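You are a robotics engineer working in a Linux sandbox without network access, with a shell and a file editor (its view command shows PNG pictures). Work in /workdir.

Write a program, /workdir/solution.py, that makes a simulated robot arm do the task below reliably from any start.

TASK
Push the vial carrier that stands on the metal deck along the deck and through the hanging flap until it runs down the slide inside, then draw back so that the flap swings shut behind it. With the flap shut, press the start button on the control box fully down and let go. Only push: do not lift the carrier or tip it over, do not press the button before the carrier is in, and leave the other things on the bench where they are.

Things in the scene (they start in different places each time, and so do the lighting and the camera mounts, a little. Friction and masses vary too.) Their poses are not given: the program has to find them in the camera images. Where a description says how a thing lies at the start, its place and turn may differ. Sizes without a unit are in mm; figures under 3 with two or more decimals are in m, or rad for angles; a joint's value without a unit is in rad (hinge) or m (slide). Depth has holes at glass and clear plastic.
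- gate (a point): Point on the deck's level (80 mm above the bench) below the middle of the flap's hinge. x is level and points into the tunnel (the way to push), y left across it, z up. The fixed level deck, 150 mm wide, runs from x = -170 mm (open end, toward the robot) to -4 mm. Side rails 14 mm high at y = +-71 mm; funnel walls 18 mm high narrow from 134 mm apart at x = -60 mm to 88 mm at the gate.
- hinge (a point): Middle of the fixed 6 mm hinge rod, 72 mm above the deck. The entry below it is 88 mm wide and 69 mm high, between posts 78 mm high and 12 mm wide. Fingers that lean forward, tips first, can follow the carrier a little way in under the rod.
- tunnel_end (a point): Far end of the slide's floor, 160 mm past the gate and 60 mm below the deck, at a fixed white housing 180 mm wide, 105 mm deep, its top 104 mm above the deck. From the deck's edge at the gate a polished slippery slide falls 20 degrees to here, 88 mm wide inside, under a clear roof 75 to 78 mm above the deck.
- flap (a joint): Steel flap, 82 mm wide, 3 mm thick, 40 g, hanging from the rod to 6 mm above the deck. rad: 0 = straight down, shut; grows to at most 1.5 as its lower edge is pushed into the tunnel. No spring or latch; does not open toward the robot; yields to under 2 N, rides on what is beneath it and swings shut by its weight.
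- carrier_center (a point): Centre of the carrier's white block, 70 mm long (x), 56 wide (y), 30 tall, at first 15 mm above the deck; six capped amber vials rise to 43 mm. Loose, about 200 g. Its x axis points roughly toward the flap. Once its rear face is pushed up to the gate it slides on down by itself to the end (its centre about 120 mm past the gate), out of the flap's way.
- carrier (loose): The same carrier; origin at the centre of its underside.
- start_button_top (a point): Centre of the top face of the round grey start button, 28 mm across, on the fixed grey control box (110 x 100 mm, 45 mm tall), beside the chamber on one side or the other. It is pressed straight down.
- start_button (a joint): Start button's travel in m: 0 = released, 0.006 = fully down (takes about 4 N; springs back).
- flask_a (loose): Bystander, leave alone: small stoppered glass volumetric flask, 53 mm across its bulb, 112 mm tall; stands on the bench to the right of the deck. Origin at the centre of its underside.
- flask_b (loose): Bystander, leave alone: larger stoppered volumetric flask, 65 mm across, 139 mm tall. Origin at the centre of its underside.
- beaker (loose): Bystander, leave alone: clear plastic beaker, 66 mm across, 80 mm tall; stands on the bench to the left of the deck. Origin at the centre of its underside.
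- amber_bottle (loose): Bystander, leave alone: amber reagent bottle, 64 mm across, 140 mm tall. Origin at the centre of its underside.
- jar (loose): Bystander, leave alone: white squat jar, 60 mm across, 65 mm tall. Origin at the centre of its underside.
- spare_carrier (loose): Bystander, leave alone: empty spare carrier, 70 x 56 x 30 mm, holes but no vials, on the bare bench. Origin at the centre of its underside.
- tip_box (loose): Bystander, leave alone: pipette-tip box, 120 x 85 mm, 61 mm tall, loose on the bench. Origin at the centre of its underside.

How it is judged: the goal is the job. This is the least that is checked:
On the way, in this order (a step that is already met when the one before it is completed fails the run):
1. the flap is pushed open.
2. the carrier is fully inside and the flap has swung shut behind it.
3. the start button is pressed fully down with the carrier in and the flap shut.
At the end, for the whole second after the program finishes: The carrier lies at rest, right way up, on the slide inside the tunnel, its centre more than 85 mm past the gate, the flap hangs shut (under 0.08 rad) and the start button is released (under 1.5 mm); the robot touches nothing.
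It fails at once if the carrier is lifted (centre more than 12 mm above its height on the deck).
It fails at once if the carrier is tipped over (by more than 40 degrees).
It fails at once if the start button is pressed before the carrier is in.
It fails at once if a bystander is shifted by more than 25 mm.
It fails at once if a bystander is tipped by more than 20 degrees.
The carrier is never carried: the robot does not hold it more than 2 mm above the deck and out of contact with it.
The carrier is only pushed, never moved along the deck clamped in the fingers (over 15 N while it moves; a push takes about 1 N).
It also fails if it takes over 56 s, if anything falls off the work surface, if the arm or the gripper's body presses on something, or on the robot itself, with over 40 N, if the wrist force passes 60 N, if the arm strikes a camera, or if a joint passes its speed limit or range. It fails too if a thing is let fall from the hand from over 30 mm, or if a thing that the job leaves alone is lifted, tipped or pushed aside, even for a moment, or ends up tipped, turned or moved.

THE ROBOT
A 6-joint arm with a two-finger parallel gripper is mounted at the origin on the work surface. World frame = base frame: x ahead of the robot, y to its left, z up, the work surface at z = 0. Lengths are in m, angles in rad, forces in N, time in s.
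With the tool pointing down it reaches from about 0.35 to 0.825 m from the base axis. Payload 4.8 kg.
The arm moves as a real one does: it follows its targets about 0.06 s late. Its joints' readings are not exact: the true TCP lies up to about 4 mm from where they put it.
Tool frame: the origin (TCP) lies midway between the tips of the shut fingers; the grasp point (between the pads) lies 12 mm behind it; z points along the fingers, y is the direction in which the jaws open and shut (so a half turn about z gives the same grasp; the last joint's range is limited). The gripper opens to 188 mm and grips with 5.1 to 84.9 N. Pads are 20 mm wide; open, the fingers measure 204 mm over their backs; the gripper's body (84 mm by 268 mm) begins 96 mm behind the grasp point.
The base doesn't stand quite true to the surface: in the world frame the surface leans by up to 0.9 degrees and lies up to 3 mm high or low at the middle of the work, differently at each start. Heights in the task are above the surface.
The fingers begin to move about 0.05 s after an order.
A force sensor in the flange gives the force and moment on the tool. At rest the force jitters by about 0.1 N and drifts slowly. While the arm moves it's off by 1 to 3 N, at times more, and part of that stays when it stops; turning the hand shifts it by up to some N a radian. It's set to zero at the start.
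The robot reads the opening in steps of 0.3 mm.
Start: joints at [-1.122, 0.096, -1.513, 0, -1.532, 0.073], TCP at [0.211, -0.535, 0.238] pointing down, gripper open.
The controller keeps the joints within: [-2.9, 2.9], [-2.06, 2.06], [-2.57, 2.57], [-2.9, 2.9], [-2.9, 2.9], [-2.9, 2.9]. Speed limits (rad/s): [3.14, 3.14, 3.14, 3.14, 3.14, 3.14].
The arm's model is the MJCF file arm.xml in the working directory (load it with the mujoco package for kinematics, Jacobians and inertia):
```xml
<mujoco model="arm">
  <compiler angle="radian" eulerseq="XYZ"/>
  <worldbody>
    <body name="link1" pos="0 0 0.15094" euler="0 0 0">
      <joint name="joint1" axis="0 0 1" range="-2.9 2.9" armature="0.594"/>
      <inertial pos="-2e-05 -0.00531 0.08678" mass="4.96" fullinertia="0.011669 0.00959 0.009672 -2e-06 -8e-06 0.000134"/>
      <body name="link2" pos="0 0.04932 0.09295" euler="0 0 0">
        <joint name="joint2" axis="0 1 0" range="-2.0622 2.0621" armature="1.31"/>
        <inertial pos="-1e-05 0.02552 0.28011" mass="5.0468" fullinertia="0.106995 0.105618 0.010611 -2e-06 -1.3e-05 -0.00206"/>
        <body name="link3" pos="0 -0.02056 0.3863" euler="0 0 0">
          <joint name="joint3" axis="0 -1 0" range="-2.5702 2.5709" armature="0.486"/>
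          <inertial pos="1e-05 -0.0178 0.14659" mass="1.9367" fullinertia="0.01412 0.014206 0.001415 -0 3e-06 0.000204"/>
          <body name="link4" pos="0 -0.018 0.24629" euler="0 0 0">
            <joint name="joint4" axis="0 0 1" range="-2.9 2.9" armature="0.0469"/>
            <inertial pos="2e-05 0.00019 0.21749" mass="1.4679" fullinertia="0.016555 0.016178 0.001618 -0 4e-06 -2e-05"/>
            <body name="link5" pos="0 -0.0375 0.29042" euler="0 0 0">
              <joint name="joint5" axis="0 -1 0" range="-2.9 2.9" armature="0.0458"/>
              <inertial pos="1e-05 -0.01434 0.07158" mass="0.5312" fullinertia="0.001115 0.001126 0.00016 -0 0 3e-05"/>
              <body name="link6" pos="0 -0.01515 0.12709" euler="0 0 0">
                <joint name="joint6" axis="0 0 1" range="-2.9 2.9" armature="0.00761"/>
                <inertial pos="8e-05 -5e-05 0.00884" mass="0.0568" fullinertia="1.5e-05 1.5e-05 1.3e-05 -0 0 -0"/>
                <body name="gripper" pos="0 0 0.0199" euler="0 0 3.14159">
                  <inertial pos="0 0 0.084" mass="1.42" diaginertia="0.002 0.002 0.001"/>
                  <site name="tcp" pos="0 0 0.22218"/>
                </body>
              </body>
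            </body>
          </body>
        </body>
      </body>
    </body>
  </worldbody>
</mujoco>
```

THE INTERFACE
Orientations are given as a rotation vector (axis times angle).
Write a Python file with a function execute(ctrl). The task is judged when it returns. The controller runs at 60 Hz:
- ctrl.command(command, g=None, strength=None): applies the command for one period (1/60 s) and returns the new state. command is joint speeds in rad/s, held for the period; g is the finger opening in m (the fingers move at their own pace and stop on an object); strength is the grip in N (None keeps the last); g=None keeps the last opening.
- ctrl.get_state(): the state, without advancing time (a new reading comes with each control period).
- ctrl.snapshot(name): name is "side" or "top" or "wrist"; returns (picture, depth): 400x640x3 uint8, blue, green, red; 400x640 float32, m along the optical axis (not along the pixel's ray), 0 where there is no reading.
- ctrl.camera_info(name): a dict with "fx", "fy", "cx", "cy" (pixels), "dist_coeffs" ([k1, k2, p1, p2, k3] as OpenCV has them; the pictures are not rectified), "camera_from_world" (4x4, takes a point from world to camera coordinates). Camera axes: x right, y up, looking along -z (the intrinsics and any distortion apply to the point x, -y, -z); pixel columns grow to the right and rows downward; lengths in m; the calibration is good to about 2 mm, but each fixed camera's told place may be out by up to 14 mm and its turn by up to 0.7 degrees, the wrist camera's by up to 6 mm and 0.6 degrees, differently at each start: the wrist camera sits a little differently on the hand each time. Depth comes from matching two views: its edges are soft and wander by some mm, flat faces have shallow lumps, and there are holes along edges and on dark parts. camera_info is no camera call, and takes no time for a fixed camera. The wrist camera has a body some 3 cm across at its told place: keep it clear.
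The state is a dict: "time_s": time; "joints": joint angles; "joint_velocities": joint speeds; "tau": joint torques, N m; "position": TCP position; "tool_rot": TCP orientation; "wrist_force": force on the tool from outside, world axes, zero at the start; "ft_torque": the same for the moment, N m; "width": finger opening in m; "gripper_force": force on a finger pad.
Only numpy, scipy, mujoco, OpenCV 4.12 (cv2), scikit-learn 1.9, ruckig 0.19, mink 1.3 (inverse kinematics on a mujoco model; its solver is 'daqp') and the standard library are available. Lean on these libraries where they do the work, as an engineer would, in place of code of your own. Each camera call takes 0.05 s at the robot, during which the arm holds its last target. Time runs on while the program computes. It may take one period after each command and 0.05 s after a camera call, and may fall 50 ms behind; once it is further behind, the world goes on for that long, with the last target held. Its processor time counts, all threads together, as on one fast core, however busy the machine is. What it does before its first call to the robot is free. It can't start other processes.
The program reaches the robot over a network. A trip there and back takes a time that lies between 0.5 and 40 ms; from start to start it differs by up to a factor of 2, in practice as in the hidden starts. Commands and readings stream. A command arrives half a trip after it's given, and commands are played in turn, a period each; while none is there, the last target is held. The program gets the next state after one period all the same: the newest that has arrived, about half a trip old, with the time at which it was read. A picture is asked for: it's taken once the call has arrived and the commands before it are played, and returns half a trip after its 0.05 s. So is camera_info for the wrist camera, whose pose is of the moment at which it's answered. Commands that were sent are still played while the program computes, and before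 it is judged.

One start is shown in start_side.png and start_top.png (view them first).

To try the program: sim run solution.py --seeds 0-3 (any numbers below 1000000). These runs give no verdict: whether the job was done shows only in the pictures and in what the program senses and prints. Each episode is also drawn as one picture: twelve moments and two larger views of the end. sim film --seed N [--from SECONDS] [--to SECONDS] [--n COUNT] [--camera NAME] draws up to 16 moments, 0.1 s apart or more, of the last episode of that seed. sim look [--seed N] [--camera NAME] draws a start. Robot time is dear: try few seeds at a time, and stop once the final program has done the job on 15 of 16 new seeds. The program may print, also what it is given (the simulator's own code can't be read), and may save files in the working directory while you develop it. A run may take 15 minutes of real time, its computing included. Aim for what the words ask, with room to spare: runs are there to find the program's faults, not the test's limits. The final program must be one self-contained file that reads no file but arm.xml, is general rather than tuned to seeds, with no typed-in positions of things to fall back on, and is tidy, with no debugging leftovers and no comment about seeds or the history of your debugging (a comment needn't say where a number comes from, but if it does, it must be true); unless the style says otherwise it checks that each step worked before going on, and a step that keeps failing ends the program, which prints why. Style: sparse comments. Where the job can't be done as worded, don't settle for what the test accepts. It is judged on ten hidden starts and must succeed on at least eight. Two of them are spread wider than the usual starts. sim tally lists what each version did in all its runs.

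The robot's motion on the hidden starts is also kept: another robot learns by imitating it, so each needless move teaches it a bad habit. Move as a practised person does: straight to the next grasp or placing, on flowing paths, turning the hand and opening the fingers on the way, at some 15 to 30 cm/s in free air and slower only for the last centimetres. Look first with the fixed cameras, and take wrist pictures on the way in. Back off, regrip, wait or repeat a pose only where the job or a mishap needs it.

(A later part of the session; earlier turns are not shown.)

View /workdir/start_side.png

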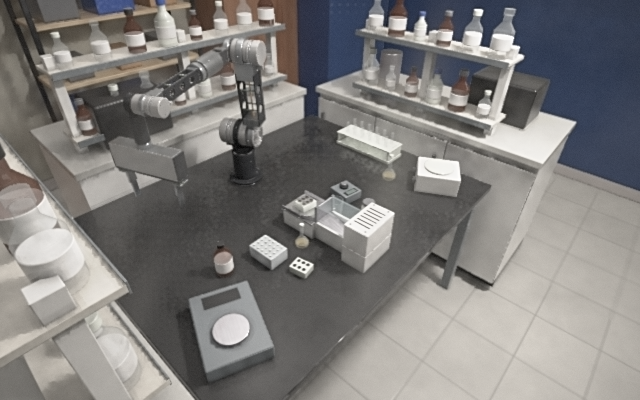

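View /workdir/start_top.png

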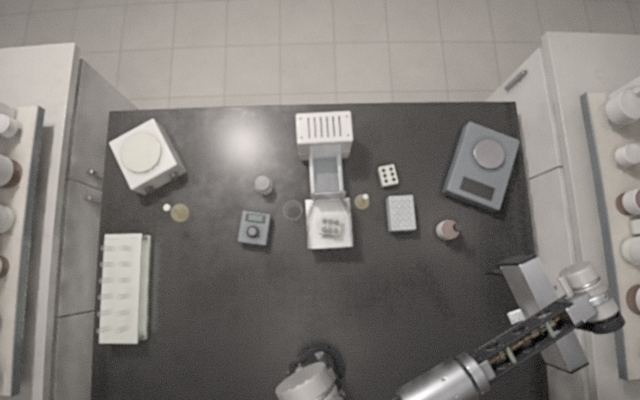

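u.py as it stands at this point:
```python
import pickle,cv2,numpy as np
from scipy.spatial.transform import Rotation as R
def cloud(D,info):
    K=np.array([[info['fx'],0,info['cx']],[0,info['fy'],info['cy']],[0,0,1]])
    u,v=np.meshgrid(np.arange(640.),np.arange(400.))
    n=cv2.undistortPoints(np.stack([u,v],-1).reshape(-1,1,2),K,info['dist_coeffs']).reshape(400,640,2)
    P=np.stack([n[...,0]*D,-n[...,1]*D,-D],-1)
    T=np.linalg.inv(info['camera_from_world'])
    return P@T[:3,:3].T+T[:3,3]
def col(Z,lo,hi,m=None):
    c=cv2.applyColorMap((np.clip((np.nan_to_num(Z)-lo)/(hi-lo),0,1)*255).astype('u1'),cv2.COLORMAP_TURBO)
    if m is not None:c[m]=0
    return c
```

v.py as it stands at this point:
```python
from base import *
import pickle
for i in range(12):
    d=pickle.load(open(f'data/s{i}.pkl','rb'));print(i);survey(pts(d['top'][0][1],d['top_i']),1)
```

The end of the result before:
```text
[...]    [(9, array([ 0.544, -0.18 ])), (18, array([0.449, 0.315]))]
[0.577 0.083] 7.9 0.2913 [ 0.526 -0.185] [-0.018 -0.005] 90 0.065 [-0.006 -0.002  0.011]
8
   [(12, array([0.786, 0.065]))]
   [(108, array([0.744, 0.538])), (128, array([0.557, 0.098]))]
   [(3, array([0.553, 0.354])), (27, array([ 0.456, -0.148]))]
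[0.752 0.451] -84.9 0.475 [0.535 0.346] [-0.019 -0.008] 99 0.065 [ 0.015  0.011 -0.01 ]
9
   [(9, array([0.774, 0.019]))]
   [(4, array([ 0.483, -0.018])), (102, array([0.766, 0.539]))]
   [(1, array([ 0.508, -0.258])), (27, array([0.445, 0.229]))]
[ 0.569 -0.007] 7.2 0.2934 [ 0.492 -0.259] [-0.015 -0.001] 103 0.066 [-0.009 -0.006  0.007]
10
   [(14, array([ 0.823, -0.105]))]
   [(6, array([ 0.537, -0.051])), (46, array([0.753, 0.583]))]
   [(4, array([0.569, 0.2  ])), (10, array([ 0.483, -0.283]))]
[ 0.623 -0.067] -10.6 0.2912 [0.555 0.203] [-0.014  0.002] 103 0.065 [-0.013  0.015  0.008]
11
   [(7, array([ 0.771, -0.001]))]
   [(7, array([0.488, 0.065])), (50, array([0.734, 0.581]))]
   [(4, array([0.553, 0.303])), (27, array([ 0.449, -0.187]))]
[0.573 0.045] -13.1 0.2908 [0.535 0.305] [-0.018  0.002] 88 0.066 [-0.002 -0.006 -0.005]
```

```bash
cd /workdir; cat > v.py <<'E'
from u import *
r=[]
for i in (8,4,5):
    d=pickle.load(open(f'data/s{i}.pkl','rb'))
    im,D=d['top'][0];P=cloud(D,d['top_i'])
    c=col(P[...,2],-.02,.2,D==0)
    D2=d['top'][1][1];c2=col(cloud(D2,d['top_i'])[...,2],-.02,.2,D2==0)
    r.append(np.hstack([cv2.resize(a[100:270,240:400],None,fx=3,fy=3,interpolation=k) for a,k in((im,cv2.INTER_CUBIC),(c,0),(c2,0))]))
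cv2.imwrite('pics/a.png',np.vstack(r[:3]))
E
python v.py; ls; sim run look.py --seeds 0; ls pics data
```

View /workdir/pics/a.png

```text
arm.xml
base.py
data
grab.py
look.py
pics
start_side.png
start_top.png
u.py
v.py
seed 0: ran (12.87 s)
  peaks (forces smoothed over 0.04 s; joint_speed as a share of its limit): {'wrist_N': 1.54, 'joint_speed': 0.34}
  printed:
    [-0.001  -0.0006  0.0008] [-0.0013  0.0009  0.0024 -0.001  -0.0021 -0.0006] [-1.12  0.1  -1.52  0.   -1.53  0.08] [-0.1 -0.4 -0.4]
    [-0.0003 -0.0021  0.0025] [-0.0004 -0.0049  0.0001 -0.0047 -0.0039 -0.0001] [ 0.44 -0.45 -2.11 -0.2  -1.25  0.74] [-6.1 -1.9 -2.3]
    [ 0.0003 -0.0017  0.0027] [-0.0001 -0.0049  0.0002 -0.0048 -0.0033 -0.0003] [ 0.47 -0.47 -2.24 -0.26 -1.12  0.81] [-6.  -2.1 -2.1]
    [ 0.0003 -0.0016  0.0031] [-0.0002 -0.005   0.0002 -0.0047 -0.0035 -0.0002] [ 0.46 -0.45 -2.32 -0.51 -0.85  0.97] [-5.4 -1.9 -3.6]
    [ 0.0003 -0.0016  0.0034] [ 0.0003 -0.0045  0.0003 -0.0047 -0.0028 -0.0004] [ 0.55  0.33 -1.34 -0.   -1.48  0.81] [-6.5 -1.9 -0.1]
    [ 0.0004 -0.0015  0.0036] [ 0.0003 -0.0048  0.0003 -0.0047 -0.0035 -0.0004] [ 0.55  0.36 -1.43  0.   -1.35  0.81] [-6.9 -1.7 -0.1]
seed 0 drawn, picture: /workdir/pics/film_13_0.png
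1 run
data:
l_1799215625573002552.pkl
s0.pkl
s1.pkl
s10.pkl
s11.pkl
s2.pkl
s3.pkl
s4.pkl
s5.pkl
s6.pkl
s7.pkl
s8.pkl
s9.pkl

pics:
a.png
b.png
film_13_0.png
look_1.png
look_2.png
```

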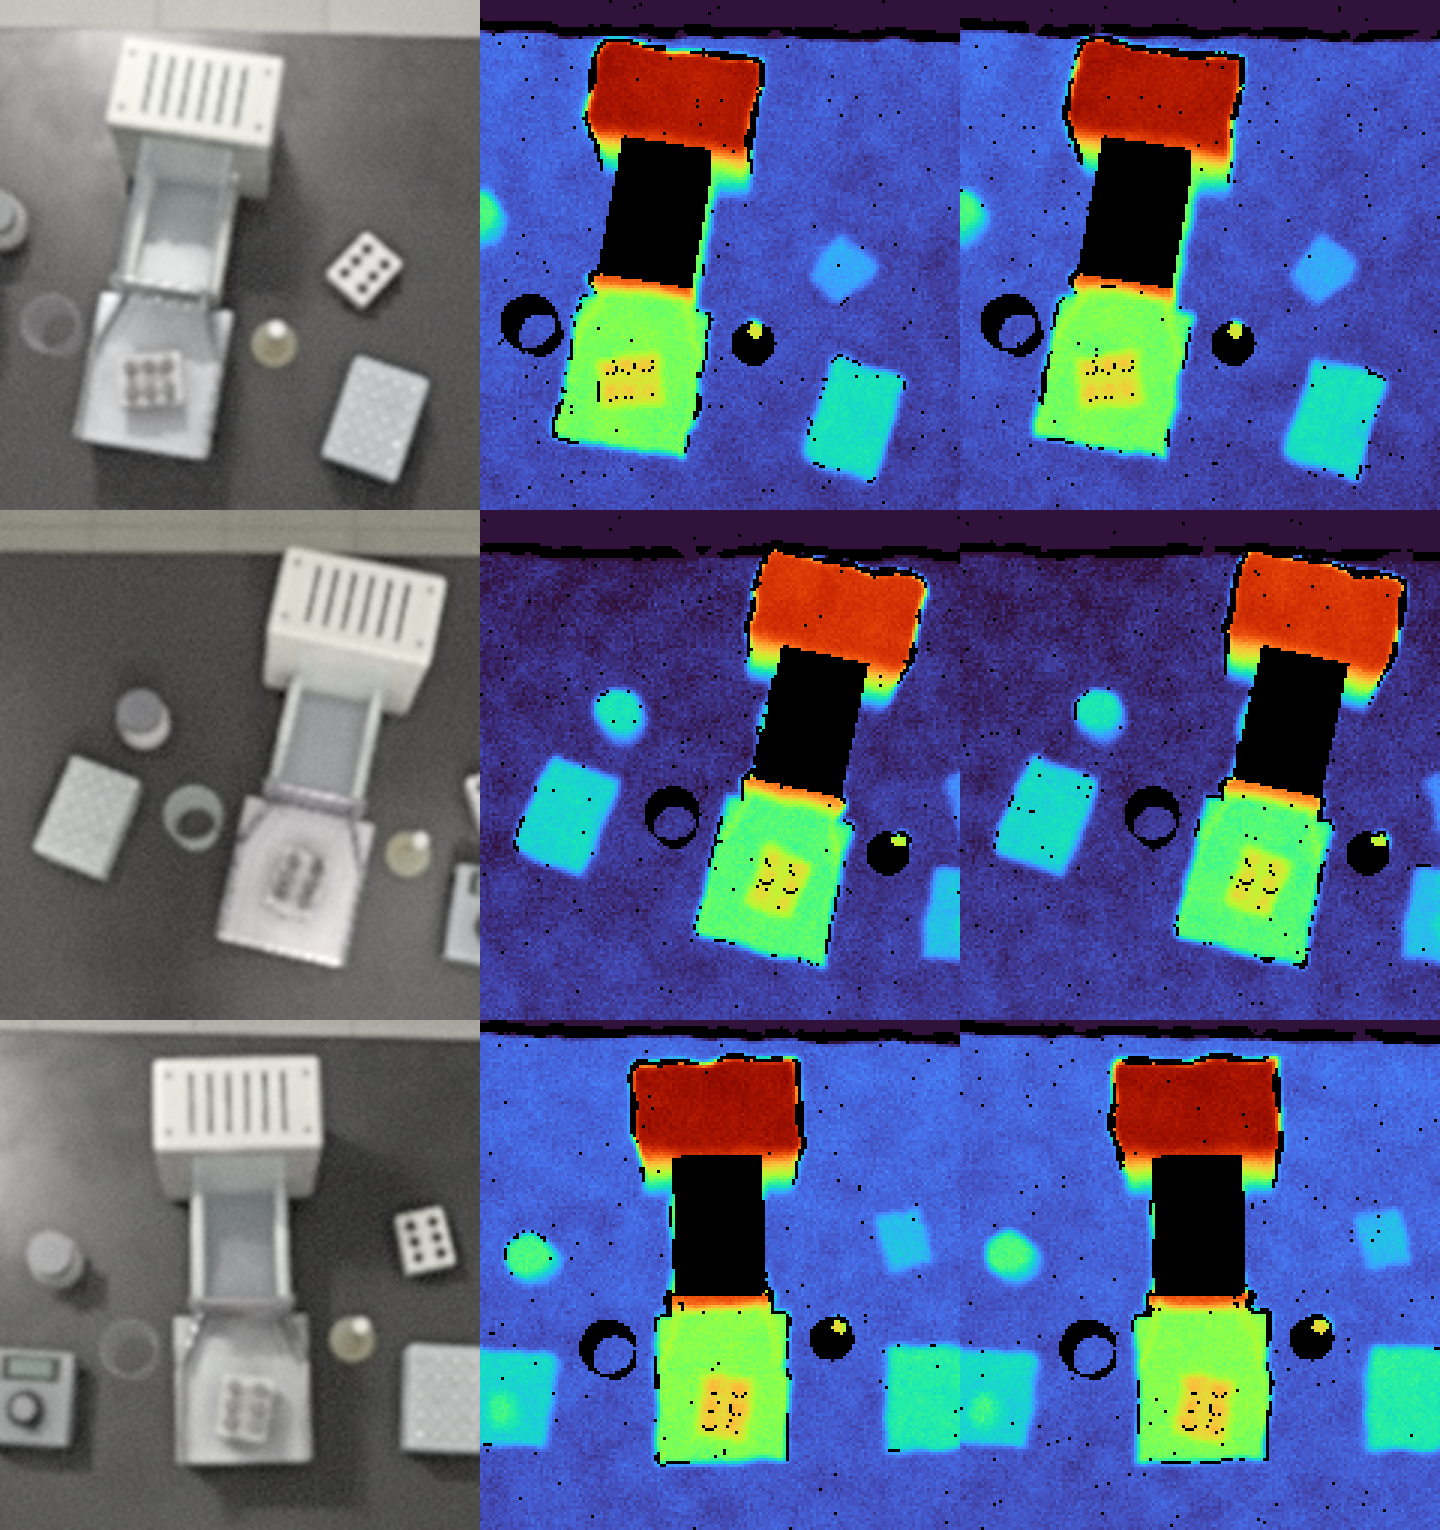

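```bash
cd /workdir; mv data/l_*.pkl data/l0.pkl; cat > v.py <<'E'
from u import *
g,y,b,L=pickle.load(open('data/l0.pkl','rb'))
r=[]
for im,D,info,s in L[1:]:
    P=cloud(D,info);r.append(np.hstack([im,col(P[...,2],.03,.17,D==0)]))
cv2.imwrite('pics/a.png',np.vstack(r))
for k in(0,1,4):
  im,D,info,s=L[k];P=cloud(D,info);print(s['width'])
  Q=(P[D>0]-s['position'])@R.from_rotvec(s['tool_rot']).as_matrix()
  for z in np.arange(-.11,.011,.005):
    q=Q[(abs(Q[:,2]-z)<.0025)&(abs(Q[:,1])<s['width']/2+.03)&(abs(Q[:,0])<.03)]
    a,c=q[q[:,1]>0],q[q[:,1]<0]
    if len(a) and len(c):print(round(z,3),len(q),np.round(np.percentile(q[:,0],[2,50,98])*1e3,1),np.round(np.percentile(a[:,1],[2,50,98])*1e3,1),np.round(np.percentile(c[:,1],[2,50,98])*1e3,1))
E
python v.py
```

View /workdir/pics/a.png

View /workdir/pics/film_13_0.png

```text
0.188034
-0.11 695 [ 7.5 13.4 18.1] [ 19.8  98.9 117.7] [-120.4  -95.4  -18.7]
-0.105 658 [ 3.7 11.5 14.2] [ 72.7  98.2 115.5] [-104.   -95.8  -56.5]
-0.1 844 [ 0.3 10.  13.6] [ 55.1  98.3 111.1] [-113.5  -95.5  -60.3]
-0.095 888 [-3.6  8.  13.7] [ 85.6  98.  107.5] [-106.4  -95.5  -88.2]
-0.09 898 [-7.5  6.2 13.8] [ 92.8  97.9 107.8] [-105.4  -95.8  -69.9]
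-0.085 981 [-10.8   3.7  13.4] [ 96.3  97.9 106.3] [-104.1  -95.6  -93.8]
-0.08 897 [-14.2   2.8  13.6] [ 96.6  97.8 108.4] [-103.9  -95.6  -94.5]
-0.075 891 [-16.6   1.5  13.3] [ 97.   97.9 106.3] [-102.3  -95.7  -94.8]
-0.07 894 [-17.4   0.6  13.4] [ 96.6  97.7 103.4] [-103.6  -95.8  -94.8]
-0.065 875 [-18.   -0.6  12.8] [ 94.2  97.2 107.1] [-103.1  -94.5  -92.2]
-0.06 481 [-19.3   1.4   8.7] [ 93.9  95.2 105.7] [-108.6  -93.3  -92. ]
-0.055 486 [-16.3   0.9   7.7] [ 93.8  95.1 106.4] [-110.3  -93.2  -92.1]
-0.05 409 [-13.5   1.2   7.3] [ 93.8  94.8 105.4] [-101.9  -93.1  -92.1]
-0.045 343 [-15.5   2.2   7.1] [ 93.8  94.9 105.9] [-104.2  -93.5  -92.6]
-0.04 350 [-21.9   1.    7. ] [ 94.1  95.2 108.7] [-107.1  -93.6  -92.6]
-0.035 329 [-19.7   1.4   6.9] [ 94.1  95.  109.8] [-105.9  -93.5  -92.6]
-0.03 335 [-13.7   1.4   7.1] [ 93.8  95.  108.8] [-102.1  -93.1  -92.2]
-0.025 251 [-17.3   1.2   7.2] [ 94.   94.8 105.3] [-109.5  -93.2  -92.1]
-0.02 235 [-17.3   0.5   7.3] [ 94.   95.  114.7] [-107.8  -93.8  -92.9]
-0.015 247 [-18.7   0.1   7. ] [ 93.9  94.9 108.8] [-107.9  -93.8  -92.6]
-0.01 218 [-13.6  -0.2   7.2] [ 93.7  94.5 112.8] [-106.7  -93.8  -92.9]
-0.005 100 [-23.3   0.8   7.2] [ 93.6  94.9 110.2] [-109.8  -95.1  -93.8]
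0.0 32 [-23.8  -4.5   6.3] [ 95.   96.6 120.9] [-113.9 -102.1  -95.5]
0.005 27 [-28.2  -4.7   3.9] [ 97.7  99.7 115.1] [-119.9  -99.6  -97.7]
0.01 12 [-29.1  -7.    1.6] [100.4 102.6 122.5] [-114.6 -109.6 -106.9]
0.0259
-0.11 524 [ 9.  16.8 17.9] [14.3 24.4 42.3] [-42.  -22.8 -12.2]
-0.105 294 [ 5.1 13.  14.8] [12.1 18.2 32.8] [-38.  -16.6 -14.3]
-0.1 500 [ 1.1 12.8 13.7] [16.8 20.5 38.9] [-24.5 -17.8 -12.8]
-0.095 446 [-1.8 12.8 13.9] [16.7 19.5 28.3] [-28.5 -17.2 -14.2]
-0.09 403 [-5.8 12.7 13.8] [16.7 18.7 25.7] [-30.3 -17.1 -14.2]
-0.085 391 [-8.9 12.5 13.9] [16.5 17.9 28. ] [-25.5 -15.9 -14.1]
-0.08 335 [-12.4  12.4  13.8] [16.4 17.  25. ] [-23.6 -16.2 -13.9]
-0.075 290 [-13.5  12.4  13.7] [16.4 17.5 28. ] [-26.8 -16.4 -13.9]
-0.07 261 [-14.2  11.9  13.1] [16.3 17.5 26.4] [-23.2 -15.2 -13.9]
-0.065 406 [-18.5   0.2  12.4] [14.  15.9 23.3] [-26.2 -13.3 -11.8]
-0.06 163 [-24.9   4.7  10.5] [13.5 14.9 25.3] [-20.8 -12.9 -11.5]
-0.055 137 [-18.8   6.    8.1] [13.4 15.5 25.7] [-27.3 -12.8 -11.3]
-0.05 171 [-16.8   6.2   7.1] [13.4 16.1 25.3] [-26.5 -14.8 -11. ]
-0.045 165 [-20.7   6.    6.7] [13.1 16.  24.3] [-27.3 -15.5 -11.2]
-0.04 160 [-24.6   6.    6.9] [12.7 15.6 22.7] [-22.  -15.1 -11. ]
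-0.035 146 [-13.8   6.    6.9] [12.5 15.8 22.8] [-21.3 -15.5 -11.4]
-0.03 108 [-11.9   6.    7. ] [12.6 16.4 24.4] [-27.7 -15.8 -11.2]
-0.025 117 [-15.9   6.    6.9] [12.5 16.5 23.8] [-25.6 -15.1 -11.5]
-0.02 88 [-9.5  5.9  7.2] [12.8 16.7 22.5] [-22.9 -16.2 -12. ]
-0.015 82 [-16.6   5.8   7. ] [12.7 16.8 26. ] [-21.2 -15.1 -12.1]
-0.01 64 [-14.    5.8   6.7] [13.4 17.3 26.5] [-25.8 -16.3 -12.3]
-0.005 35 [-11.3   4.5   6.6] [13.7 17.  23.9] [-19.8 -15.8 -12.5]
0.0 32 [-13.3  -1.4   5. ] [14.  18.8 28.8] [-23.1 -13.4 -12.8]
0.005 16 [-12.2  -1.6   3.6] [14.4 17.4 27.4] [-24.8 -19.3 -13.4]
0.01 8 [-12.9  -5.7   1.5] [23.1 25.4 27.8] [-23.8 -18.3 -13.6]
0.000518
-0.11 481 [12.7 16.9 17.8] [ 4.1 14.2 29.6] [-29.8 -12.9  -1.7]
-0.105 171 [ 8.4 13.4 15. ] [ 4.1  8.4 25.4] [-29.6  -6.7  -1.6]
-0.1 391 [ 4.2 13.  13.9] [ 4.   8.4 21.2] [-12.4  -6.3  -1.5]
-0.095 336 [ 2.7 13.1 13.9] [ 3.9  8.2 17.5] [-11.6  -6.1  -1.7]
-0.09 320 [ 0.4 13.  14. ] [ 3.9  7.7 13.6] [-29.   -6.3  -1.6]
-0.085 265 [-2.4 13.1 13.9] [ 3.7  7.9 14.2] [-14.9  -5.6  -1.7]
-0.08 223 [-5.9 13.1 14. ] [ 3.7  7.3 24.3] [-13.   -5.8  -1.7]
-0.075 205 [-7.7 12.6 13.5] [ 3.5  6.3 13.1] [-13.2  -5.3  -1.3]
-0.07 204 [-7.6 12.4 13.4] [ 3.1  6.  13.3] [-10.5  -4.7  -0.9]
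-0.065 354 [-11.9   1.8  12.8] [ 0.2  2.2 12.1] [-11.1  -0.9  -0.3]
-0.06 85 [-16.9   6.5  11.2] [ 0.2  3.3 19.8] [-15.7  -2.7  -0.4]
-0.055 78 [-20.9   6.2   9.1] [ 0.2  3.4 13.7] [-14.8  -2.3  -0.4]
-0.05 118 [-16.3   6.3   7.6] [0.2 4.4 9.7] [-11.   -4.2  -0.4]
-0.045 131 [-8.   6.3  7.2] [ 0.2  4.7 12.7] [-11.3  -4.3  -0.4]
-0.04 110 [0.5 6.3 7.2] [ 0.2  4.3 11.3] [-8.1 -3.9 -0.4]
-0.035 119 [-2.8  6.3  7.3] [ 0.2  4.5 10.5] [-11.8  -5.1  -0.4]
-0.03 80 [1.1 6.4 7.1] [ 0.2  4.6 12.8] [-7.1 -4.1 -0.4]
-0.025 85 [-6.5  6.2  7.1] [ 0.3  4.7 10.6] [-12.9  -4.2  -0.4]
-0.02 77 [-6.   6.1  6.6] [ 0.3  4.8 10.9] [-11.2  -3.6  -0.4]
-0.015 67 [-4.9  6.1  6.8] [ 0.3  5.6 12.8] [-7.8 -3.7 -0.4]
-0.01 63 [-13.3   5.9   7.1] [ 0.3  4.7 13.8] [-10.7  -3.8  -0.4]
-0.005 30 [-14.4   4.9   6.5] [ 1.2  6.9 13.7] [-10.1  -5.7  -1.3]
0.0 13 [-15.8   3.6   5.2] [ 0.6  6.4 14.7] [-0.4 -0.4 -0.4]
0.005 6 [-7.6  1.8  2.3] [ 1.2  4.  11.3] [-6.9 -3.4 -2.6]
0.01 8 [-28.   -9.    0.5] [11.7 11.9 18.2] [-15.9  -4.2  -1.2]
```

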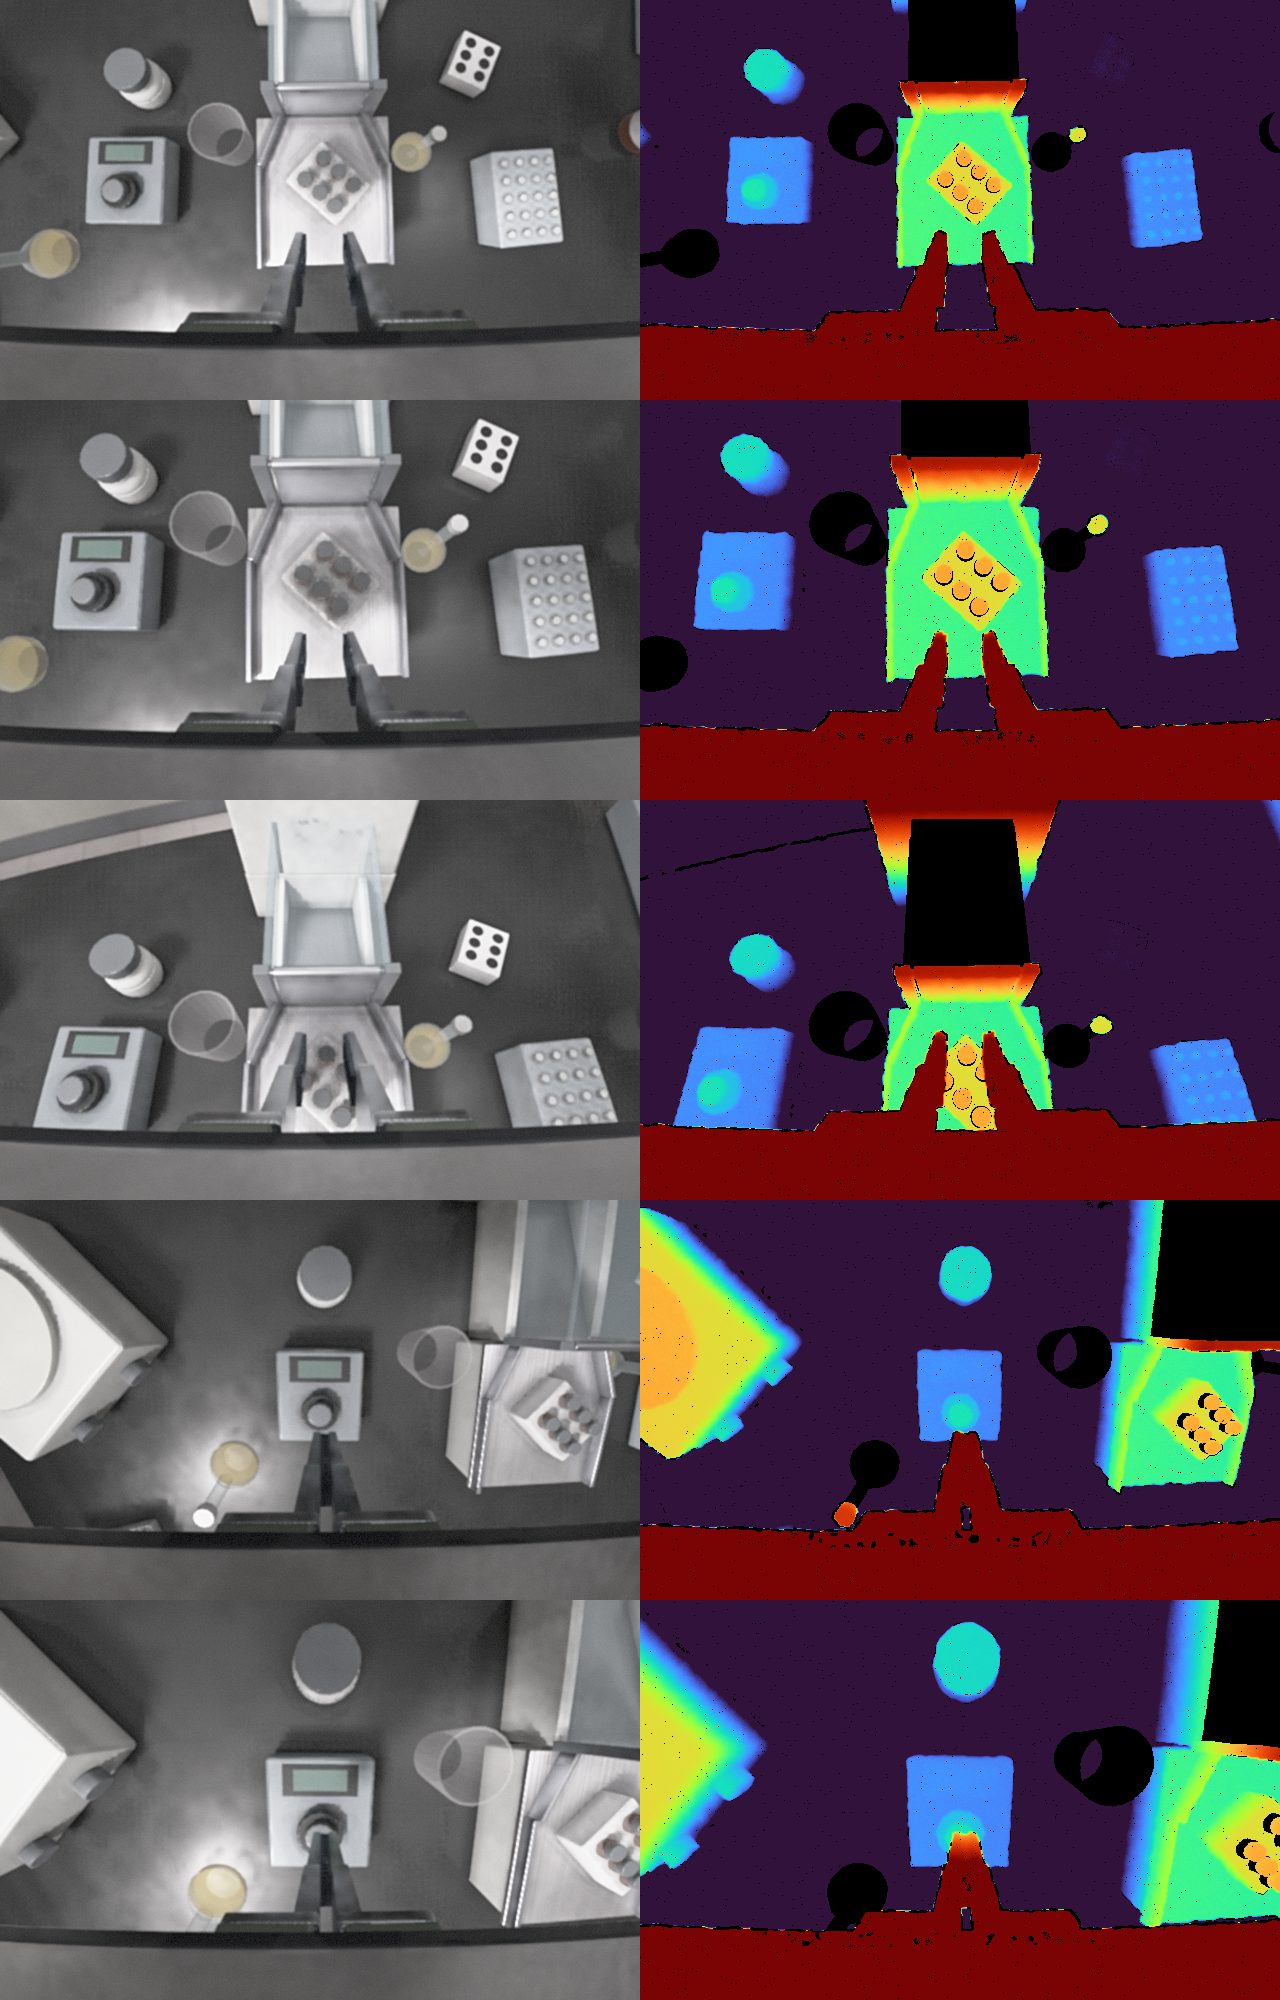

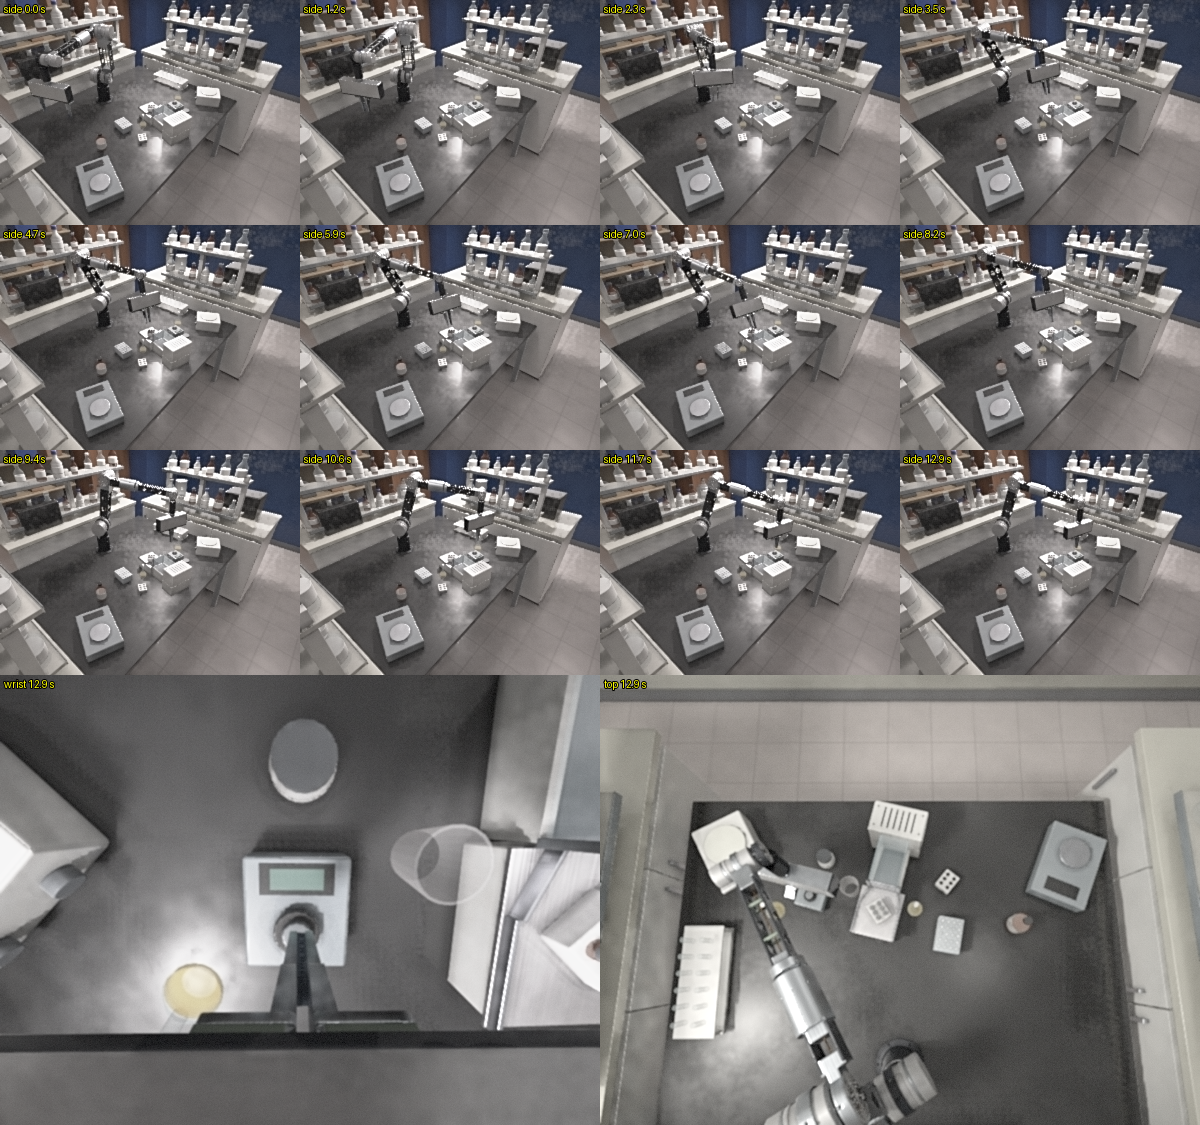

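```bash
cd /workdir; cat > v.py <<'E'
from u import *
g,y,b,L=pickle.load(open('data/l0.pkl','rb'))
Rz=R.from_euler('z',y).as_matrix();r=[]
def scat(a,b,c,lo,hi):
    im=np.zeros((640,640,3),'u1');i=(320-a*2800).astype(int);j=(320-b*2800).astype(int)
    cc=col(c[:,None],lo,hi)[:,0]
    for k in np.argsort(c):cv2.circle(im,(int(j[k]),int(i[k])),1,cc[k].tolist(),-1)
    return im
for k,o in((1,g-.07*Rz[:2,0]),(2,g-.07*Rz[:2,0]),(4,b)):
    im,D,info,s=L[k];P=(cloud(D,info)[D>.24]-np.r_[o,.08])@Rz
    P=P[(abs(P[:,:2])<.114).all(1)]
    m=abs(P[:,1])<(.06 if k<4 else .005);n=abs(P[:,0])<(.2 if k<4 else .005)
    r.append(np.hstack([scat(P[:,0],P[:,1],P[:,2],-.04,.08),scat(P[m,2],-P[m,0],P[m,1],-.06,.06),scat(P[n,2],P[n,1],P[n,0],-.1,.1)]))
cv2.imwrite('pics/a.png',np.vstack(r))
E
python v.py
cat > toy.py <<'E'
import mujoco,numpy as np
from scipy.spatial.transform import Rotation as R
def model(mud=.35,muw=.35,muf=1.,w=.03,mass=.2):
    a=np.arctan2(23,60);l=np.hypot(.023,.06)/2;s=''
    for g in(1,-1):
        s+=f'<geom class="w" pos="-.087 {g*.071} .007" size=".083 .003 .007"/><geom class="w" pos="{-.03+.002*np.sin(a)} {g*(.0555+.002*np.cos(a))} .009" euler="0 0 {-g*a}" size="{l} .002 .009"/><geom class="w" pos=".002 {g*.05} .039" size=".006 .006 .039"/><geom class="w" friction=".1" pos=".085 {g*.05} 0" size=".08 .006 .07"/>'
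    t=np.radians(20)
    return mujoco.MjModel.from_xml_string(f'''<mujoco><compiler angle="radian"/><option timestep=".002" cone="elliptic" impratio="5" integrator="implicitfast"/>
<default><geom type="box" solref=".006 1" friction=".3"/><default class="w"><geom priority="1" friction="{muw}"/></default></default><worldbody>
<geom priority="1" friction="{mud}" pos="-.087 0 -.02" size=".083 .075 .02"/>{s}
<geom priority="1" friction=".1" euler="0 {t} 0" pos="{-.004+.09*np.cos(t)-.005*np.sin(t)} 0 {-.09*np.sin(t)-.005*np.cos(t)-.0002}" size=".09 .05 .005"/><geom pos=".18 0 0" size=".02 .09 .1"/>
<geom type="capsule" fromto="0 -.044 .072 0 .044 .072" size=".003" contype="0" conaffinity="2"/>
<body name="c"><freejoint/><geom pos="0 0 .015" size=".035 .028 .015" mass="{mass*.9}"/><geom pos="0 0 .036" size=".029 .02 .007" mass="{mass*.1}"/></body>
<body name="h" gravcomp="1"><freejoint/><inertial pos="0 0 0" mass="2" diaginertia=".05 .05 .05"/><geom contype="3" priority="2" friction="{muf}" pos="0 {w/2+.004} -.05" size=".01 .004 .05"/><geom contype="3" priority="2" friction="{muf}" pos="0 {-w/2-.004} -.05" size=".01 .004 .05"/></body>
<body pos="0 0 .072"><joint axis="0 -1 0" range="0 1.5" damping=".0005"/><geom pos="0 0 -.035" size=".0015 .041 .031" mass=".04"/></body>
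<body name="m" mocap="true"/></worldbody><equality><weld body1="m" body2="h" solref=".01 1"/></equality></mujoco>''')
def quat(yaw,lean):return R.from_euler('ZYX',np.c_[yaw,-lean,np.pi+0*yaw]).as_quat()[:,[3,0,1,2]]
def run(m,c,path,v=.06):
    """path rows x y z yaw lean"""
    d=mujoco.MjData(m);s=np.r_[0,np.cumsum(np.linalg.norm(np.diff(path,axis=0)*[1,1,1,.04,.04],axis=1))]
    u=np.arange(0,s[-1],v*.008);P=np.c_[[np.interp(u,s,p) for p in path.T]].T;Q=quat(P[:,3],P[:,4])
    d.qpos[:7]=[c[0],c[1],0,np.cos(c[2]/2),0,0,np.sin(c[2]/2)];d.qpos[7:10]=P[0,:3];d.qpos[10:14]=Q[0]
    log=[];f=0
    for p,q in zip(P,Q):
        d.mocap_pos[0]=p[:3];d.mocap_quat[0]=q;mujoco.mj_step(m,d,4)
        F=np.zeros(6);tot=0
        for i in np.flatnonzero((m.geom_bodyid[d.contact.geom]==2).any(1)):mujoco.mj_contactForce(m,d,i,F);tot+=F[0]
        f+=.2*(tot-f);log.append([*d.qpos[:3],np.arctan2(d.xmat[1,3],d.xmat[1,0]),f,*p])
        if f>25:return False,np.array(log)
    mujoco.mj_step(m,d,300)
    return d.qpos[0]>.085,np.array(log)
E
cat > t1.py <<'E'
from toy import *
from multiprocessing import Pool
def face(c):
    k=np.round(c[2]/(np.pi/2));return c[2]-k*np.pi/2,(.028 if k%2 else .035)
def plan(c,L):
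    a,d=face(c);n=np.array([np.cos(a),np.sin(a)]);p0=c[:2]-(d+.009)*n
    rows=[[*(p0-.01*n),.014,a,.3]]
    for x in np.linspace(p0[0],.008,60):
        u=min(1,(x-p0[0])/L);t=min(1,(x-p0[0])/(-.06-p0[0]))
        rows.append([x,p0[1]*(1-t)**2,.014,a*(1-u),.3+.3*t])
    return np.array(rows),(.04 if d<.03 else .028)
def job(A):
    c,mu,L=A;p,w=plan(c,L);ok,l=run(model(*mu,w),c,p);return ok,l[:,4].max()
if __name__=='__main__':
  with Pool(4) as P:
    for L in(.04,):
      for th in range(0,91,5):
        r=np.array(P.map(job,[(np.array([x,y,np.radians(th+.1)]),mu,L) for y in(-.018,0,.018) for x in(-.11,-.075) for mu in((.25,.25,1.),(.5,.5,1.),(.4,.8,.6))]))
        print(L,th,' '.join('%3.0f'%f if o else '  X' for o,f in r))
E
time python t1.py
```

View /workdir/pics/a.png

```text
0.04 0   2   5   2   1   4   2   1   4   2   1   4   2   1   4   2   2   4   3
0.04 5   1   4   2   2   4   2   2   5   3   1   5   2   1   5   2   1   5   2
0.04 10   1   4   2   1   4   2   1   3   2   1   3   2   1   4   2   1   4   2
0.04 15   1   4   2   1   3   2   1   4   2   2   3   2   1   4   3   1   3   2
0.04 20   1   5   2   1   3   2   2   4   2   2   3   2   1   4   2   X   X   X
0.04 25   1   4   2   1   4   2   1   4   2   2   5   2   X   X   X   X   X   X
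0.04 30   X   X   X   X   X   X   1   5   2   1   5   3   X   X   X   X   X   X
0.04 35   X   X   X   X   X   X   1   4   2   1   4   2   X   X   X   X   X   X
0.04 40   X   X   X   X   X   X   X   X   X   X   X   X   X   X   X   X   X   X
0.04 45   X   X   X   X   X   X   1   4   X   X   X   X   X   X   X   X   X   X
0.04 50   X   X   X   X   X   X   2   4   2   1   4   X   X   X   X   X   X   X
0.04 55   X   X   X   X   X   X   1   3   2   2   5   2   X   X   X   X   X   X
0.04 60   1   X   X   X   X   X   1   3   2   1   3   2   X   X   X   X   X   X
0.04 65   1   4   X   X   X   X   1   4   2   1   4   2   1   4   2   1   4   2
0.04 70   1   3   X   1   3   X   1   4   2   1   3   2   1   4   2   1   4   2
0.04 75   1   4   X   2   4   X   2   4   2   1   4   2   1   4   2   1   4   2
0.04 80   1   4   X   1   3   X   2   4   2   1   4   2   1   4   2   1   4   2
0.04 85   1   3   2   1   4   2   1   4   2   1   4   2   1   4   2   1   3   2
0.04 90   1   5   2   1   4   2   2   5   2   1   4   2   1   4   2   1   3   2

real	0m3.785s
user	0m11.804s
sys	0m0.165s
```

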